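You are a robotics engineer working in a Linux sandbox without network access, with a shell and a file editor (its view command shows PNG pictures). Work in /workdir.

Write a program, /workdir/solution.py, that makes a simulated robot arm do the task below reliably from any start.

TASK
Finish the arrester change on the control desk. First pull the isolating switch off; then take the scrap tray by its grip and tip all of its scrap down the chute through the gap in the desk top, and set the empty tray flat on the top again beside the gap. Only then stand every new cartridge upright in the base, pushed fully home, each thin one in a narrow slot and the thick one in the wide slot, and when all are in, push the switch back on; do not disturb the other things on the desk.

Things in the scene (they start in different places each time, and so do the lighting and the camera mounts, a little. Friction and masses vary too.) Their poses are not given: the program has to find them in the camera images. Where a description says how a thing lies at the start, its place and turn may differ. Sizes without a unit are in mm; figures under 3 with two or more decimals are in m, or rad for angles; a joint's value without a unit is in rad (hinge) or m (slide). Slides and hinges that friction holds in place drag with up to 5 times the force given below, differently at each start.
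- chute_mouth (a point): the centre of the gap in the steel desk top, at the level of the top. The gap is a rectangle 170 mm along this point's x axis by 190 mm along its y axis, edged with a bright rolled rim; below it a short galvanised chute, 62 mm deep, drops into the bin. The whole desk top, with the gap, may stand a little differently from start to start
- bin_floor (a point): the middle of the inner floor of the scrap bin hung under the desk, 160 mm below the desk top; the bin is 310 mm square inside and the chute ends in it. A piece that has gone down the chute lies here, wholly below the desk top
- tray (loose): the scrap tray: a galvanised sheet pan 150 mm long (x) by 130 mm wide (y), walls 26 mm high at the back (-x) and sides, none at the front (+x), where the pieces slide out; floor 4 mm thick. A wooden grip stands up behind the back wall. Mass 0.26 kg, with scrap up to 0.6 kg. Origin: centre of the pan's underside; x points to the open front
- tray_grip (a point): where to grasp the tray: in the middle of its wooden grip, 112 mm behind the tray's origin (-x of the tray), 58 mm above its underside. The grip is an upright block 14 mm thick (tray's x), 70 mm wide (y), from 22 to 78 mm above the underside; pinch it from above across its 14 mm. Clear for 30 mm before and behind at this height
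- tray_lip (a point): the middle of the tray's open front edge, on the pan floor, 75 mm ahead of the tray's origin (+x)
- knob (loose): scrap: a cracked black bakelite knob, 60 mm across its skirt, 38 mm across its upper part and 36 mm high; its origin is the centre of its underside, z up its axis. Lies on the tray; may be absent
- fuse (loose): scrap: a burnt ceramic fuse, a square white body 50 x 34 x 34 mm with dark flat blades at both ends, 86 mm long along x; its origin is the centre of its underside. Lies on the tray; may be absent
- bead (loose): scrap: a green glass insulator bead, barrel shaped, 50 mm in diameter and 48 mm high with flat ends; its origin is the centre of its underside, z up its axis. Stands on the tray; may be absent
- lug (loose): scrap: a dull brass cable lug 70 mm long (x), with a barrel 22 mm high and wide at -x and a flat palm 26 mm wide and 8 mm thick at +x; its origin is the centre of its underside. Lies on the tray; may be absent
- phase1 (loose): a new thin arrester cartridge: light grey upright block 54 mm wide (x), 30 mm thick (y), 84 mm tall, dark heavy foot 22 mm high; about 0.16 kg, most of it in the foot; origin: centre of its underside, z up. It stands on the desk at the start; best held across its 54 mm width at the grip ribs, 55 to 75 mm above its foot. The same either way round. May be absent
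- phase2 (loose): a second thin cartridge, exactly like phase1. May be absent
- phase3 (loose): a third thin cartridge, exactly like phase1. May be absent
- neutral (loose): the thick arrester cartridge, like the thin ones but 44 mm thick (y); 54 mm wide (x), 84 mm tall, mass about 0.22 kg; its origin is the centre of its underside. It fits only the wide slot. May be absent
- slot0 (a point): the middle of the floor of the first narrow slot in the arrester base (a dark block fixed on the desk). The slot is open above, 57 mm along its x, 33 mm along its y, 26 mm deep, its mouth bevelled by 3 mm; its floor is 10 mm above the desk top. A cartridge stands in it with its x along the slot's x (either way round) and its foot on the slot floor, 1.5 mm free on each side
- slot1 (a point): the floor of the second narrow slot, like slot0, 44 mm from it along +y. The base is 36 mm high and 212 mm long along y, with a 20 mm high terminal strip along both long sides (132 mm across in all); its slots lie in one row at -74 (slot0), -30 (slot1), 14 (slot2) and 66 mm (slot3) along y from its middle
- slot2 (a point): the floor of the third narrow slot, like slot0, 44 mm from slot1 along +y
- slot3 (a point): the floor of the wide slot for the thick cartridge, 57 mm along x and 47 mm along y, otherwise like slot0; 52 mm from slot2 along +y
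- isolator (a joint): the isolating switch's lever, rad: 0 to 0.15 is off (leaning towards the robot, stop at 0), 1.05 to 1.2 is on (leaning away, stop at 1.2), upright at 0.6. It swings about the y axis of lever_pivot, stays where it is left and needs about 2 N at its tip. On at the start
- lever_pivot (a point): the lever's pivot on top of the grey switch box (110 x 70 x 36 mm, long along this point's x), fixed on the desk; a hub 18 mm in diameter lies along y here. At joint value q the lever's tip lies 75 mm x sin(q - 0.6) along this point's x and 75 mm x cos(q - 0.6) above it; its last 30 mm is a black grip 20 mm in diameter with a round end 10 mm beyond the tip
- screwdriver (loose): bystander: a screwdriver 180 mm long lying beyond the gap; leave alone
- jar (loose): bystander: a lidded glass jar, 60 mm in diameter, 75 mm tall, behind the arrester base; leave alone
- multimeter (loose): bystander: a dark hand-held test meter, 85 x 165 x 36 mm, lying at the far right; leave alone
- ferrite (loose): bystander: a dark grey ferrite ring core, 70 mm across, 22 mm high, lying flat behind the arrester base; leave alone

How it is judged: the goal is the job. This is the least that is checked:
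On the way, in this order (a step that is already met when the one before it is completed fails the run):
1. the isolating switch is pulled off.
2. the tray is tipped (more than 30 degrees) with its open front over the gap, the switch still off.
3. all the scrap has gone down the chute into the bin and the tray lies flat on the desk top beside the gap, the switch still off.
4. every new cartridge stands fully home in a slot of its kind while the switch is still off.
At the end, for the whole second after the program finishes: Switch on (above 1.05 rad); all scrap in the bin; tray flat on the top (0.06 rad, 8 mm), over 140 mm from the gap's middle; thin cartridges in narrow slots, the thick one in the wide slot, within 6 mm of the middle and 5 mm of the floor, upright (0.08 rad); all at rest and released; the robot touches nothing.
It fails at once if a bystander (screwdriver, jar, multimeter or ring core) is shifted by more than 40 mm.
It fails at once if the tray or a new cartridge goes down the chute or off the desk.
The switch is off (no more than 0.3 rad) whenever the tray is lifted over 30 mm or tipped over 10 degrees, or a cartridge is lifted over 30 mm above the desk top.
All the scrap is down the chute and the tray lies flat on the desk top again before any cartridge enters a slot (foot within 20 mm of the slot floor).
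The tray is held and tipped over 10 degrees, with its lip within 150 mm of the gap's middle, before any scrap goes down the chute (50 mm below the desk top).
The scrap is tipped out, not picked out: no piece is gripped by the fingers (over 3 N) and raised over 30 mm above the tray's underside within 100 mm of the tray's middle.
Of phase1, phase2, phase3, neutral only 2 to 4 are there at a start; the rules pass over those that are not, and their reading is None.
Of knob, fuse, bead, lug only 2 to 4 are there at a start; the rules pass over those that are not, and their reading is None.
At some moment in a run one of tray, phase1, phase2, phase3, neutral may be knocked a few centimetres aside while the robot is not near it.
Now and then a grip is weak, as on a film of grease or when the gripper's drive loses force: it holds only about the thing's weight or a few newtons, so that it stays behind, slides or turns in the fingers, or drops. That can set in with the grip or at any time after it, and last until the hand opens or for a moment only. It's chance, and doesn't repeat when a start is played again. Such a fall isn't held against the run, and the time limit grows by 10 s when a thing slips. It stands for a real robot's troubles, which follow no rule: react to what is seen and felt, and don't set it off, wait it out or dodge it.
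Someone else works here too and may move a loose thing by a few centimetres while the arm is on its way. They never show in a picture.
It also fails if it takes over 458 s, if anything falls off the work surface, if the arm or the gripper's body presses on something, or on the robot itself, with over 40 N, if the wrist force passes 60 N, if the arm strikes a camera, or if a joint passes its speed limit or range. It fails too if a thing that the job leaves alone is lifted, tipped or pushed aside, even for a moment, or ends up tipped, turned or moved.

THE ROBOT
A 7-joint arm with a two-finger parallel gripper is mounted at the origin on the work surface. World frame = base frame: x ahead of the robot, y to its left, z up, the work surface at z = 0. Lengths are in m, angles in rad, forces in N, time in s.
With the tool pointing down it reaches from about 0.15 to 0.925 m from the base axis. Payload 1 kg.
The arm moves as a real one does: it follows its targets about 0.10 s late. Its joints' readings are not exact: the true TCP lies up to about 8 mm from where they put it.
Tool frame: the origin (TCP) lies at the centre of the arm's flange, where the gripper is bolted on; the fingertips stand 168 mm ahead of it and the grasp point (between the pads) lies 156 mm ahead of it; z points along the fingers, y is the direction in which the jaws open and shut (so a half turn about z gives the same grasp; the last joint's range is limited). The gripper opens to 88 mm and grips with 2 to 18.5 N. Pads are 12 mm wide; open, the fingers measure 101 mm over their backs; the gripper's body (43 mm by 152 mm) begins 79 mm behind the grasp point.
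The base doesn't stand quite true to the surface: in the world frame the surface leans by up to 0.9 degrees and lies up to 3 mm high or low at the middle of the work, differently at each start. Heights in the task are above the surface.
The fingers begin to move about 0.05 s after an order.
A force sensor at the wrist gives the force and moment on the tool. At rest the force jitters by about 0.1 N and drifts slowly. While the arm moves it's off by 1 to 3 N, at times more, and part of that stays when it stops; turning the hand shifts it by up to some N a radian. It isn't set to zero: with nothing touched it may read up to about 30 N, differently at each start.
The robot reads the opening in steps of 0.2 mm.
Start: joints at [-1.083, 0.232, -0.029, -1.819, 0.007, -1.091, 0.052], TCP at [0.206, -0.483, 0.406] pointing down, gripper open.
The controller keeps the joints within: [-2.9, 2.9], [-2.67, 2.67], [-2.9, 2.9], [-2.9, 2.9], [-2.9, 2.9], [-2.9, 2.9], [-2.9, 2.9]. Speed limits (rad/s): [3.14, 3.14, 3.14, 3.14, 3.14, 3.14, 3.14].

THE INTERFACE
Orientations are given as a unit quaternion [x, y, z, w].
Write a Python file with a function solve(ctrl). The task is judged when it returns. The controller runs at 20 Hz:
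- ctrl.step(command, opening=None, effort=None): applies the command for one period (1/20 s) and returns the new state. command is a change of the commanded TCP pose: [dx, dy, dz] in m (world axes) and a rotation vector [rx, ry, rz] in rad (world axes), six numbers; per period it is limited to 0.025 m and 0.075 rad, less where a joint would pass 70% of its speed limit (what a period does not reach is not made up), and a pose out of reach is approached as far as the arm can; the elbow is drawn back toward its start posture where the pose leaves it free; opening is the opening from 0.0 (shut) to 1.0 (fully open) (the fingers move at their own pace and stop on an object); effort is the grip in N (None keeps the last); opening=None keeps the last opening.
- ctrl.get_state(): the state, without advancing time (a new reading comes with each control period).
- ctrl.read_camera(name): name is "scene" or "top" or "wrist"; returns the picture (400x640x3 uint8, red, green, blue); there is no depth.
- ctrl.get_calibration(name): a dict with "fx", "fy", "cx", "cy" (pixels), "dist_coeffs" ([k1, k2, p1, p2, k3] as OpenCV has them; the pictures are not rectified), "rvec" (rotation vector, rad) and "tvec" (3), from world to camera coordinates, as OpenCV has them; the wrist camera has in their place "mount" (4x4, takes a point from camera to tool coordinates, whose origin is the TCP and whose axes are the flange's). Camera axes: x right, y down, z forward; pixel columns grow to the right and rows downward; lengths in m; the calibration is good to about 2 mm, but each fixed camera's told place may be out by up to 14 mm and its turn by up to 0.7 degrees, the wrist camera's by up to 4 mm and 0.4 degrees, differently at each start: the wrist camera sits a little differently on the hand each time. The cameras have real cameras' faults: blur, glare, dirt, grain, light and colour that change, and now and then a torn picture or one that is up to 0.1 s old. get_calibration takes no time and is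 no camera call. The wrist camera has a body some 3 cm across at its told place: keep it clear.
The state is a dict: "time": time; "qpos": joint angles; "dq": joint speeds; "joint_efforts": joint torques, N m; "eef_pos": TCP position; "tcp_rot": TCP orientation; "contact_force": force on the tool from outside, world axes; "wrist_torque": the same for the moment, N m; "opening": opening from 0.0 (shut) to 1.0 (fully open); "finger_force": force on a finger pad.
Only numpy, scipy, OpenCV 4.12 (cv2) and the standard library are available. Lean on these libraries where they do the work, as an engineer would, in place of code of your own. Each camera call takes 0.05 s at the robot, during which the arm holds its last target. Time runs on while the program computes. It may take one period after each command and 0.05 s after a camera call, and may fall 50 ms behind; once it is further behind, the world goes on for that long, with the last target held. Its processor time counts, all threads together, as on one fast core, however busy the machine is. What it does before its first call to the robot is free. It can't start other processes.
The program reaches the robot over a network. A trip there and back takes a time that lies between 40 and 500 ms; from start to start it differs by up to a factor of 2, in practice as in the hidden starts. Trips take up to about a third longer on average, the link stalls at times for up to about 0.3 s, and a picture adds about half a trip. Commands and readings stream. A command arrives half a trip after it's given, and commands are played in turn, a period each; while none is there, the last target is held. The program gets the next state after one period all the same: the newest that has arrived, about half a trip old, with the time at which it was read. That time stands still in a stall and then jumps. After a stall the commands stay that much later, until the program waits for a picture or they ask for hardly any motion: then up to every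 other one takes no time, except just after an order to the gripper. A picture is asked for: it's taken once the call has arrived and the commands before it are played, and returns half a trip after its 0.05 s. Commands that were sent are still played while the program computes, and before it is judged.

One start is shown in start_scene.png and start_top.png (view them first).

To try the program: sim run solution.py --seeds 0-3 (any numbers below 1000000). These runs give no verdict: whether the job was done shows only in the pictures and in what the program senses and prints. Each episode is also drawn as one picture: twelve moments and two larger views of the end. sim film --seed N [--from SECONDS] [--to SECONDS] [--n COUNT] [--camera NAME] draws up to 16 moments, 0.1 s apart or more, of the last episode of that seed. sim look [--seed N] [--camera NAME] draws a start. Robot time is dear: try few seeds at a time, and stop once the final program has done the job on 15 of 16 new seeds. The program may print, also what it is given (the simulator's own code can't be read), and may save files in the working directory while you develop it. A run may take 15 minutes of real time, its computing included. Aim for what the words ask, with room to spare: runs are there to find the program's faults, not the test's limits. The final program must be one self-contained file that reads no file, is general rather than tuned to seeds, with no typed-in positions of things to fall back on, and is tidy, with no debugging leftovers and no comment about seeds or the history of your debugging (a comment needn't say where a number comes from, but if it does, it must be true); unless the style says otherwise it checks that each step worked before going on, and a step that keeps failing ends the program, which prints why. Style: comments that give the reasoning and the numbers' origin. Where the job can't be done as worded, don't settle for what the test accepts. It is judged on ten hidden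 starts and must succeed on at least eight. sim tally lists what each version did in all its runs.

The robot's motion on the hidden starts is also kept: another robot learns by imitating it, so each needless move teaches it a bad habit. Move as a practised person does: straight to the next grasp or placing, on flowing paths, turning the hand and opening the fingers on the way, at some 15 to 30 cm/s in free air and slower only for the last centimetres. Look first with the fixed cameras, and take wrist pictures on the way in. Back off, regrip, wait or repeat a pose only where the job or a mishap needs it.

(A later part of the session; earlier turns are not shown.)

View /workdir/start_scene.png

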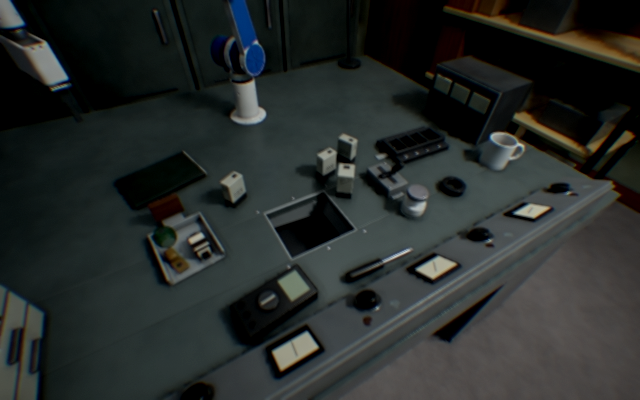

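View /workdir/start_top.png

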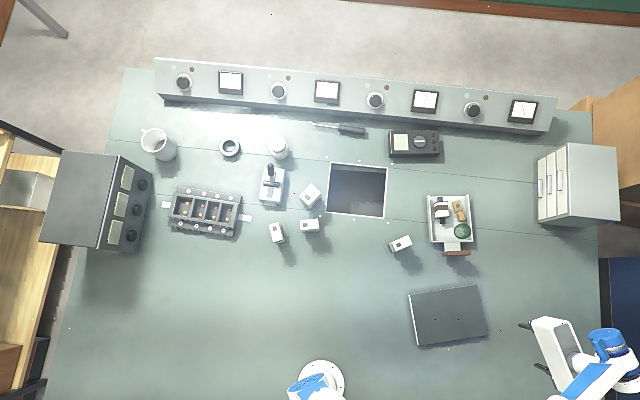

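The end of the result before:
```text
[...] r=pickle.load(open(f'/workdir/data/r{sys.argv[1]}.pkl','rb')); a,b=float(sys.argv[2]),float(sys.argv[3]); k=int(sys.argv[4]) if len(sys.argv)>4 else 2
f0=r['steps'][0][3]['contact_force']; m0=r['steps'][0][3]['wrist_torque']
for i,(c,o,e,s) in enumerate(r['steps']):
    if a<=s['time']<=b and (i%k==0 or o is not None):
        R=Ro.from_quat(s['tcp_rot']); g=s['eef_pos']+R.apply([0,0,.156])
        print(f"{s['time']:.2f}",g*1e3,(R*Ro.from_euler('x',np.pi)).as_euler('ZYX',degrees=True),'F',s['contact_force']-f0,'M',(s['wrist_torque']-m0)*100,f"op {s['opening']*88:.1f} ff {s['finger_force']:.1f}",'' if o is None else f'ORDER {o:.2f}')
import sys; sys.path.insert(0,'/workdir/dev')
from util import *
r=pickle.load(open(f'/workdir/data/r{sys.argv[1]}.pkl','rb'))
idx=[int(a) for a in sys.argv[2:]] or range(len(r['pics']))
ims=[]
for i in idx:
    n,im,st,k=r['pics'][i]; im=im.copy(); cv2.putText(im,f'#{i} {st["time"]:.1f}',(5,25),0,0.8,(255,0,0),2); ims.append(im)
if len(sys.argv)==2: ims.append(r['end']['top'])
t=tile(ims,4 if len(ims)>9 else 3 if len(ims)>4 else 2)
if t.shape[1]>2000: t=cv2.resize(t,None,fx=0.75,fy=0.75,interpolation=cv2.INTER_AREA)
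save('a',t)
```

```bash
cd /workdir; cat dev/last.log; cat dev/off.py
```

```text
seed 0: ran (56.49 s, 4.55 s of it while the program computed)
  peaks (forces smoothed over 0.04 s; joint_speed as a share of its limit): {'wrist_N': 29.98, 'joint_speed': 0.52}; upsets: ['tray knocked at 52.8 s']
  printed:
      0.3 #0 gap 0.93 [623.5 -65.4   0. ] [-0.9  0.   0. ]
      0.3 #0 base 0.89 [558.6 404.5   0. ] [3.6 0.  0. ]
      0.3 #0 switch 0.81 [609.7 216.8   0. ] [16.  0.  0.]
      0.3 #0 tray 0.9 [ 448.6 -313.1    0. ] [43.  0.  0.]
      0.3 #0 top: [30 0.86 [498.  -5.]] [30 0.85 [522. 103.]] [44 0.57 [ 375. -362.]]
      1.0 #1 fingers 0.94 [ 0.2  2.1 -2. ] [-0. -0. -0.]
      5.3 #2 switch 0.83 [598.6 210.9   8.8] [15.8  0.   0. ] [-11.1  -6.    8.8]
      5.3 #2 lever 1.07 0.77 2.8
      8.4 #3 lever 0.0 0.73 1.9
     12.1 #4 tray 0.85 [ 442.3 -316.8    5.3] [43.3 -0.1  0.1] [ 4.8  2.3 -3.5]
     13.7 #5 top: [30 0.86 [486. -11.]] [30 0.84 [510.  97.]]
     20.6 #7 down 0.65 [ 560.3 -290.     4.2] [89.3  0.2 -0. ]
     23.6 #8 wrist: [30 0.83 [488.6  -7.3   6. ] [-15.6  -0.1   0.2]] [30 0.33 [501.2 -89.6   8.9] [89.2  0.  -0. ]] [44 0.15 [393.6  48.2   8.4] [88. -0.  0.]]
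     25.2 #9 top: [30 0.83 [507.  97.]]
     28.4 #10 held 0.84 [ -1.4   0.4 -62.1] [90.  -0.1  0.9] 53.7
     28.4 #10 base 0.84 [549.9 396.9  11.7] [3.7 0.  0.2] [ 2.4 -1.6  2.9]
     30.4 #11 seated 0.38 [ 0.9 13.7 10.9] [ 0.6 -0.8  1.2] [-3.5  7.8 16.7] [-0.7 -0.1]
    seating: the cartridge caught on the slot's rim
     32.1 #12 shifted? 0.35 0.92 [ 15.   -0.1 -54.6] [ 90.   -0.  -24.3]
     32.1 #12 held 0.92 [ 15.   -0.1 -54.6] [ 90.   -0.  -24.3] 53.7
     32.1 #12 base 0.81 [549.3 398.3  11.5] [ 3.7 -0.   0.1] [-0.6  1.3 -0.2]
     36.0 #13 seated 0.42 [ 0.6 11.3  9.3] [ 0.4 -0.6  0.9] [-3.6  4.8 16.6] [24.4  0. ]
    seating: the cartridge caught on the slot's rim
     37.6 #14 shifted? 0.33 0.62 [ 21.   -0.2 -33.1] [ 90.   -0.  -37.7]
     37.6 #14 held 0.62 [ 21.   -0.2 -33.1] [ 90.   -0.  -37.7] 53.7
     37.6 #14 base 0.67 [549.2 397.3  11.5] [ 3.8 -0.2  0.2] [-0.1 -0.9 -0. ]
     41.0 #15 seated 0.58 [ 0.9 -4.7  4.7] [-0.1 -0.2  0. ] [ -7.9 -13.7  25.1] [37.9  0.3]
    seating: the cartridge caught on the slot's rim
     42.5 #16 held 0.82 [ 20.3  -0.1 -33. ] [ 90.   -0.  -37.6] 53.7
     42.5 #16 base 0.7 [549.4 398.   11.6] [ 3.2 -0.1  0. ] [0.2 0.7 0.1]
     44.2 #17 seated 0.37 [ 8.3  5.4 22.7] [-0.1 -0.9  0.6] [-3.3 -5.7 31.1] [37.6  0.1]
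    seating: the cartridge caught on the slot's rim
     45.5 #18 shifted? 0.36 0.76 [ 12.1   0.6 -36. ] [ 90.    0.  -33.9]
     45.5 #18 held 0.76 [ 12.1   0.6 -36. ] [ 90.    0.  -33.9] 53.7
     45.5 #18 base 0.7 [549.3 398.   11.7] [ 3.2 -0.   0.1] [-0.1  0.   0.2]
     48.3 #19 seated 0.27 [ 1.  -7.1  3.3] [-0.4 -0.1 -0.5] [-3.1 -9.4  9.6] [33.9  0. ]
    seating: the cartridge caught on the slot's rim
     49.9 #20 shifted? 0.17 0.54 [  5.6   1.8 -33.1] [90.   0.  -7.8]
     49.9 #20 held 0.54 [  5.6   1.8 -33.1] [90.   0.  -7.8] 53.7
     49.9 #20 base 0.73 [549.2 396.6  11.4] [ 3.7 -0.3  0.2] [-0.1 -1.4 -0.3]
     53.7 #21 seated 0.34 [ 3.4 -8.8  3.8] [-0.3 -0.  -0.3] [-10.2 -10.4  26. ] [8.  0.4]
    seating: the cartridge caught on the slot's rim
    Stopped: a cartridge does not go into its slot
    KEY 1799221337877687
seed 4: ran (60.88 s, 2.84 s of it while the program computed)
  peaks (forces smoothed over 0.04 s; joint_speed as a share of its limit): {'wrist_N': 32.06, 'joint_speed': 0.45}
  printed:
      0.4 #0 gap 0.77 [613.8 -51.2   0. ] [-1.6  0.   0. ]
      0.4 #0 base 0.81 [407.1 326.4   0. ] [8.5 0.  0. ]
      0.4 #0 switch 0.83 [682.2  90.    0. ] [-15.3   0.    0. ]
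      0.4 #0 tray 0.83 [ 543.4 -361.     0. ] [-82.9   0.    0. ]
      0.4 #0 top: [30 0.86 [438.  -2.]] [30 0.84 [549.  94.]]
      1.1 #1 fingers 0.96 [-2.4  1.   1.5] [-0. -0. -0.]
      5.4 #2 switch 0.84 [692.6  87.3   4.5] [-14.9   0.   -0. ] [10.4 -2.6  4.5]
      5.4 #2 lever 1.15 0.89 0.3
      8.7 #3 lever 0.05 0.69 1.3
     11.5 #4 tray 0.95 [ 553.8 -369.2    8. ] [-83.   -0.1  -0.1] [ 0.  -5.6  3.4]
     13.2 #5 top: [30 0.87 [450.  -8.]] [30 0.84 [561.  91.]]
     20.7 #7 down 0.91 [ 528.4 -272.     6.6] [-1.4 -0.1 -0.2]
     23.1 #8 wrist: [30 0.93 [447.   -9.8   5.6] [137.1   0.1   0. ]] [44 0.21 [ 492.5 -111.6    3.8] [-128.   -0.    0.]]
     24.8 #9 top: [30 0.83 [561.  91.]]
     27.4 #10 held 0.84 [  0.4   0.6 -60.9] [90.1  0.1  0.8] 53.7
     27.4 #10 base 0.79 [415.  321.3   6.9] [ 8.9 -0.1 -0. ] [-2.5 -2.4  2.3]
     29.5 #11 seated 0.23 [ 1.8 17.   9.1] [-179.2    0.8   -1.3] [-6.1 10.1 20.4] [-0.8 -0. ]
    seating: the cartridge caught on the slot's rim
     31.1 #12 shifted? 0.34 0.82 [-23.3   0.2 -45. ] [90.  -0.  33.2]
     31.1 #12 held 0.82 [-23.3   0.2 -45. ] [90.  -0.  33.2] 53.7
     31.1 #12 base 0.85 [414.6 322.1   7.3] [ 9. -0.  0.] [-0.4  0.8  0.4]
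     35.7 #13 seated 0.41 [ 1.6 -9.  -4.6] [179.5   0.2   0. ] [ -1.4 -13.2  15.8] [-33.3  -0.1]
    seating: the cartridge caught on the slot's rim
     37.3 #14 shifted? 0.43 0.83 [  4.7   0.5 -37.8] [90.1 -0.   1. ]
     37.3 #14 held 0.83 [  4.7   0.5 -37.8] [90.1 -0.   1. ] 53.7
     37.3 #14 base 0.85 [414.7 321.5   6.4] [ 8.9 -0.   0. ] [ 0.2 -0.6 -0.9]
     41.9 #15 seated 0.85 [-1.3 -1.   1.8] [-179.9    0.    -0.2] [-5.  -1.1 23.5] [-1.  -0.1]
     45.0 #16 wrist: [30 0.93 [560.1  92.1   6.8] [90.2 -0.1 -0.1]] [30 0.15 [493.3  -4.7   5.9] [94.6 -0.  -0. ]] [30 0.19 [514.6 196.9   4.6] [85.7  0.   0. ]]
     46.6 #17 top:
     49.7 #18 held 0.85 [ -0.9   0.6 -61.2] [90.  -0.   0.8] 53.7
     49.7 #18 base 0.77 [414.2 321.4   6.4] [ 8.9 -0.   0. ] [-0.5 -0.1 -0. ]
     52.0 #19 seated 0.75 [2.2 1.2 2.1] [-179.9    0.4   -0.3] [-6.9 -3.3 32. ] [-0.8 -0.1]
     54.7 #20 switch 0.86 [695.3  85.3   7.4] [-15.  -0.  -0.] [ 2.7 -2.1  2.9]
     54.7 #20 lever 0.04 0.83 1.2
     58.1 #21 lever 1.145 0.68 0.7
    Done.
    KEY 1799221341488262
seed 5: ran (70.99 s, 1.38 s of it while the program computed)
  peaks (forces smoothed over 0.04 s; joint_speed as a share of its limit): {'wrist_N': 36.93, 'joint_speed': 0.51}; upsets: ['neutral knocked at 63.4 s']
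  printed:
      0.5 #0 gap 0.91 [616.8 -28.6   0. ] [-1.  0.  0.]
      0.5 #0 base 0.9 [496.2 433.9   0. ] [-1.5  0.   0. ]
      0.5 #0 switch 0.82 [641.3 233.4   0. ] [4.1 0.  0. ]
      0.5 #0 tray 0.89 [ 556.9 -366.3    0. ] [-127.3    0.     0. ]
      0.5 #0 top: [44 0.93 [468. 217.]] [30 0.90 [ 510. -194.]] [30 0.90 [357. 331.]] [30 0.86 [435. -14.]]
      1.3 #1 fingers 0.95 [-4.3  1.8  0.1] [-0. -0. -0.]
      5.8 #2 switch 0.82 [640.  231.2   1.4] [4.4 0.1 0. ] [-1.3 -2.2  1.4]
      5.8 #2 lever 1.11 0.96 1.1
      9.2 #3 lever -0.01 0.72 2.8
     12.5 #4 tray 0.96 [ 563.1 -372.9   -1.6] [-126.9    0.    -0. ] [ 7.5 -4.4 -3. ]
     14.1 #5 top: [44 0.93 [468. 214.]] [30 0.90 [357. 331.]] [30 0.87 [ 510. -197.]]
     23.3 #7 down 0.8 [ 520.4 -348.2   -2.1] [-0.8 -0.2  0.2]
     25.6 #8 wrist: [30 0.98 [ 513.4 -199.5   -0.5] [-59.8   0.    0. ]] [44 0.24 [ 493.  -263.2    1.3] [-120.3    0.    -0. ]]
     27.1 #9 top: [44 0.93 [468. 214.]] [30 0.90 [357. 331.]] [30 0.87 [432. -17.]]
     31.2 #10 held 0.94 [ -0.7   0.6 -62. ] [-90.1   0.   -0.1] 53.7
     31.2 #10 base 0.94 [496.6 430.6   9.2] [-1.6 -0.1  0.1] [ 1.7 -1.1  7.8]
     33.4 #11 seated 0.99 [-0.8 -0.3  0.7] [-0.  -0.1  0.3] [-0.7 -0.7  7.4] [-0.2 -0.1]
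     35.8 #12 wrist: [30 0.98 [358.6 327.8   4.5] [-117.1    0.1    0.1]] [44 0.16 [411.4 318.7   0.8] [57.1 -0.   0. ]]
     37.2 #13 top: [44 0.93 [468. 214.]] [30 0.88 [432. -17.]]
     39.9 #14 held 0.86 [ -0.6   0.1 -62.2] [90.   0.1  0.1] 54.0
     39.9 #14 base 0.98 [496.6 430.5   9.3] [-1.6 -0.1  0.1] [ 0.  -0.1  0.2]
     42.1 #15 seated 0.95 [-1.  -0.   0.1] [180.    0.1  -0.1] [-0.8 -0.8  4.9] [-0.2  0. ]
     44.3 #16 wrist: [44 0.94 [468.2 215.8   3.6] [135.   -0.   -0.1]] [30 0.17 [490.5 103.1   1.5] [145.7  -0.    0. ]] [30 0.16 [499.9 302.4   1.6] [133.3   0.    0. ]] [30 0.09 [385.  216.3   1.4] [132.1  -0.   -0. ]]
     45.9 #17 top: [30 0.88 [432. -17.]]
     49.4 #18 held 0.81 [  0.3   0.5 -60.9] [90.1 -0.1 -0. ] 53.7
     49.4 #18 base 0.8 [496.5 433.4  10.7] [-1.6  0.   0.1] [-0.1  2.9  1.4]
     51.5 #19 seated 0.76 [ 0.6 -0.8  1. ] [ 0.  -0.2 -0.1] [-1.5 -1.1  9.1] [ 0.1 -0.1]
     55.2 #20 wrist: [30 0.86 [435.6 -18.7   0.3] [78.6  0.  -0. ]] [30 0.12 [ 354.4 -109.6    1.3] [171.2  -0.   -0. ]]
     56.8 #21 top:
     60.0 #22 held 0.91 [  0.1   0.6 -62.3] [90.  -0.1  0.3] 53.7
     60.0 #22 base 0.88 [497.9 431.1   9.7] [-1.7 -0.1  0. ] [ 1.4 -2.4 -1. ]
     62.1 #23 seated 0.87 [-1.6 -1.1 -1. ] [180.   -0.    0.1] [-0.  -0.5  1.2] [-0.4 -0.1]
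     64.8 #24 switch 0.8 [641.3 231.4   1.8] [ 5.  0. -0.] [1.3 0.2 0.4]
     64.8 #24 lever -0.01 0.76 0.5
     68.2 #25 lever 1.18 0.95 1.8
    Done.
    KEY 1799221352678502
seed 6: ran (70.74 s, 1.41 s of it while the program computed)
  peaks (forces smoothed over 0.04 s; joint_speed as a share of its limit): {'wrist_N': 32.82, 'joint_speed': 0.5}; upsets: ['tray knocked at 23.3 s']
  printed:
      0.4 #0 gap 0.87 [606.8 -62.8   0. ] [1.2 0.  0. ]
      0.4 #0 base 0.71 [537.4 383.6   0. ] [6.3 0.  0. ]
      0.4 #0 switch 0.77 [610.1 105.6   0. ] [-15.5   0.    0. ]
      0.4 #0 tray 0.76 [ 452.5 -289.2    0. ] [158.9   0.    0. ]
      0.4 #0 top: [44 0.91 [ 411. -140.]] [30 0.89 [381. 286.]] [30 0.84 [492.  70.]] [30 0.84 [459.  -5.]] [44 0.51 [ 534. -305.]]
      1.3 #1 fingers 0.89 [-1.5  2.1 -3.1] [-0. -0. -0.]
      5.3 #2 switch 0.78 [613.  104.2   4.8] [-16.4  -0.   -0. ] [ 2.9 -1.4  4.8]
      5.3 #2 lever 1.2 0.89 0.8
      8.7 #3 lever 0.0 0.72 0.2
     12.0 #4 tray 0.95 [ 451.1 -287.8    7.2] [157.7   0.    0.1] [-4.2  2.9  2.4]
     13.7 #5 top: [44 0.91 [ 414. -143.]] [30 0.88 [384. 286.]] [30 0.84 [495.  67.]] [30 0.82 [462.  -5.]]
     21.3 #7 down 0.92 [ 562.8 -284.7    5. ] [91.6 -0.5  0.4]
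     24.0 #8 wrist: [44 0.84 [ 409.6 -139.9    5.8] [-83.3  -0.    0.1]] [30 0.13 [364.8 -65.8   4.8] [179.4  -0.    0. ]] [44 0.14 [ 386.2 -248.5    4.5] [-164.2   -0.     0. ]] [30 0.17 [489.2 -38.9   5.1] [-85.   0.  -0.]]
     25.6 #9 top: [30 0.89 [384. 286.]] [30 0.84 [495.  67.]] [30 0.82 [462.  -5.]]
     29.4 #10 held 0.79 [  1.2   0.4 -60.7] [-90.   -0.   -0.7] 53.7
     29.4 #10 base 0.76 [547.1 383.7   9.4] [5.3 0.  0.1] [6.8 1.5 4.6]
     31.6 #11 seated 0.86 [ 0.2 -0.2  1.9] [180.    0.2  -0.3] [-1.9 -1.5 10.5] [-0.6  0. ]
     35.3 #12 wrist: [30 0.81 [387.6 284.3   7.5] [154.9   0.1  -0. ]] [30 0.15 [466.9 206.2   4.9] [-104.   -0.    0.]] [30 0.16 [277.5 346.2   6. ] [49.5 -0.  -0. ]] [44 0.20 [446.9 343.3   4.6] [-21.3   0.   -0. ]]
     37.0 #13 top: [30 0.85 [495.  67.]] [30 0.83 [462.  -5.]]
     39.6 #14 held 0.86 [  1.4  -0.2 -62.3] [90.   0.  -0.4] 53.7
     39.6 #14 base 0.67 [546.6 381.5  10.2] [5.3 0.  0. ] [-0.5 -2.2  0.8]
     41.9 #15 seated 0.67 [-1.8  0.3  0.5] [-180.     0.1    0.1] [2.  0.1 2.2] [0.4 0. ]
     44.8 #16 wrist: [30 0.80 [462.5  -5.    5.6] [-19.   -0.1  -0. ]] [30 0.93 [497.8  67.6   7. ] [77.4 -0.  -0.1]] [30 0.30 [534.5  94.9   5.1] [165.9   0.   -0. ]]
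     46.4 #17 top:
     49.8 #18 held 0.84 [ -1.4   0.6 -61.4] [-90.   -0.   -0.7] 53.7
     49.8 #18 base 0.69 [545.7 381.2   9.5] [ 5.4 -0.   0. ] [-0.9 -0.4 -0.7]
     52.0 #19 seated 0.88 [ 0.1 -0.8  0.8] [-0.  -0.1  0. ] [2.9 0.3 7.1] [-0.7  0. ]
     55.0 #20 wrist: [30 0.82 [460.7  -4.1   6.6] [-17.7  -0.1   0. ]] [30 0.08 [349.9 -21.1   6.1] [-21.5   0.    0. ]]
     56.6 #21 top:
     59.5 #22 held 0.88 [ -1.    0.5 -61.3] [-90.   -0.1  -0.7] 53.7
     59.5 #22 base 0.69 [546.  381.    9.2] [ 5.5 -0.   0. ] [ 0.3 -0.2 -0.3]
     61.9 #23 seated 0.81 [-0.8 -0.4  1. ] [-0.  -0.1 -0.1] [-1.8 -0.5  8.8] [-0.7  0. ]
     64.4 #24 switch 0.83 [616.1 102.4   6.1] [-16.3  -0.   -0. ] [ 3.1 -1.7  1.3]
     64.4 #24 lever 0.005 0.88 0.7
     67.8 #25 lever 1.185 0.61 1.3
    Done.
    KEY 1799221363133844
seed 0 drawn, picture: /workdir/pics/film_38_0.png
seed 4 drawn, picture: /workdir/pics/film_38_4.png
seed 5 drawn, picture: /workdir/pics/film_38_5.png
seed 6 drawn, picture: /workdir/pics/film_38_6.png
4 run
import sys,time; sys.path[:0]=['/workdir/dev','/workdir']
from util import *
import solution
from solution import *
np.set_printoptions(suppress=True,linewidth=200,legacy='1.25')
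def show(T): return f'{np.round(T[:3,3]*1e3,1)} {np.round(Rotation.from_matrix(T[:3,:3]).as_euler("ZYX",degrees=True),1)}'
solution.show=show; solution.log=print
def run(s): return pickle.load(open(f'/workdir/data/r{s}.pkl','rb'))
class Fake:
    def __init__(s,r,i): s.r,s.i=r,i
    def get_calibration(s,n): return s.r['cal'][n]
    def get_state(s): return s.r['pics'][s.i][2]
    def read_camera(s,n): return s.r['pics'][s.i][1]
    def step(s,*a,**k): return s.get_state()
def wview(r,i):
    a=Arm(Fake(r,i)); return a.look(0),a
def draw(im,v,m,T,k,col=(255,0,0)):
    i,p,n=v.edges(m,T)
    for q in p: cv2.circle(im,tuple(np.round(((q+.5)*k-.5)*16).astype(int)),20,col,-1,cv2.LINE_AA,4)
def big(v,k): return cv2.resize(v.picture,None,fx=k,fy=k,interpolation=cv2.INTER_CUBIC)
def P(x,y,z,yaw,p=0,r=0): return stance_pose(np.r_[np.array([x,y,z])*1e-3,np.radians([yaw,p,r])])
```

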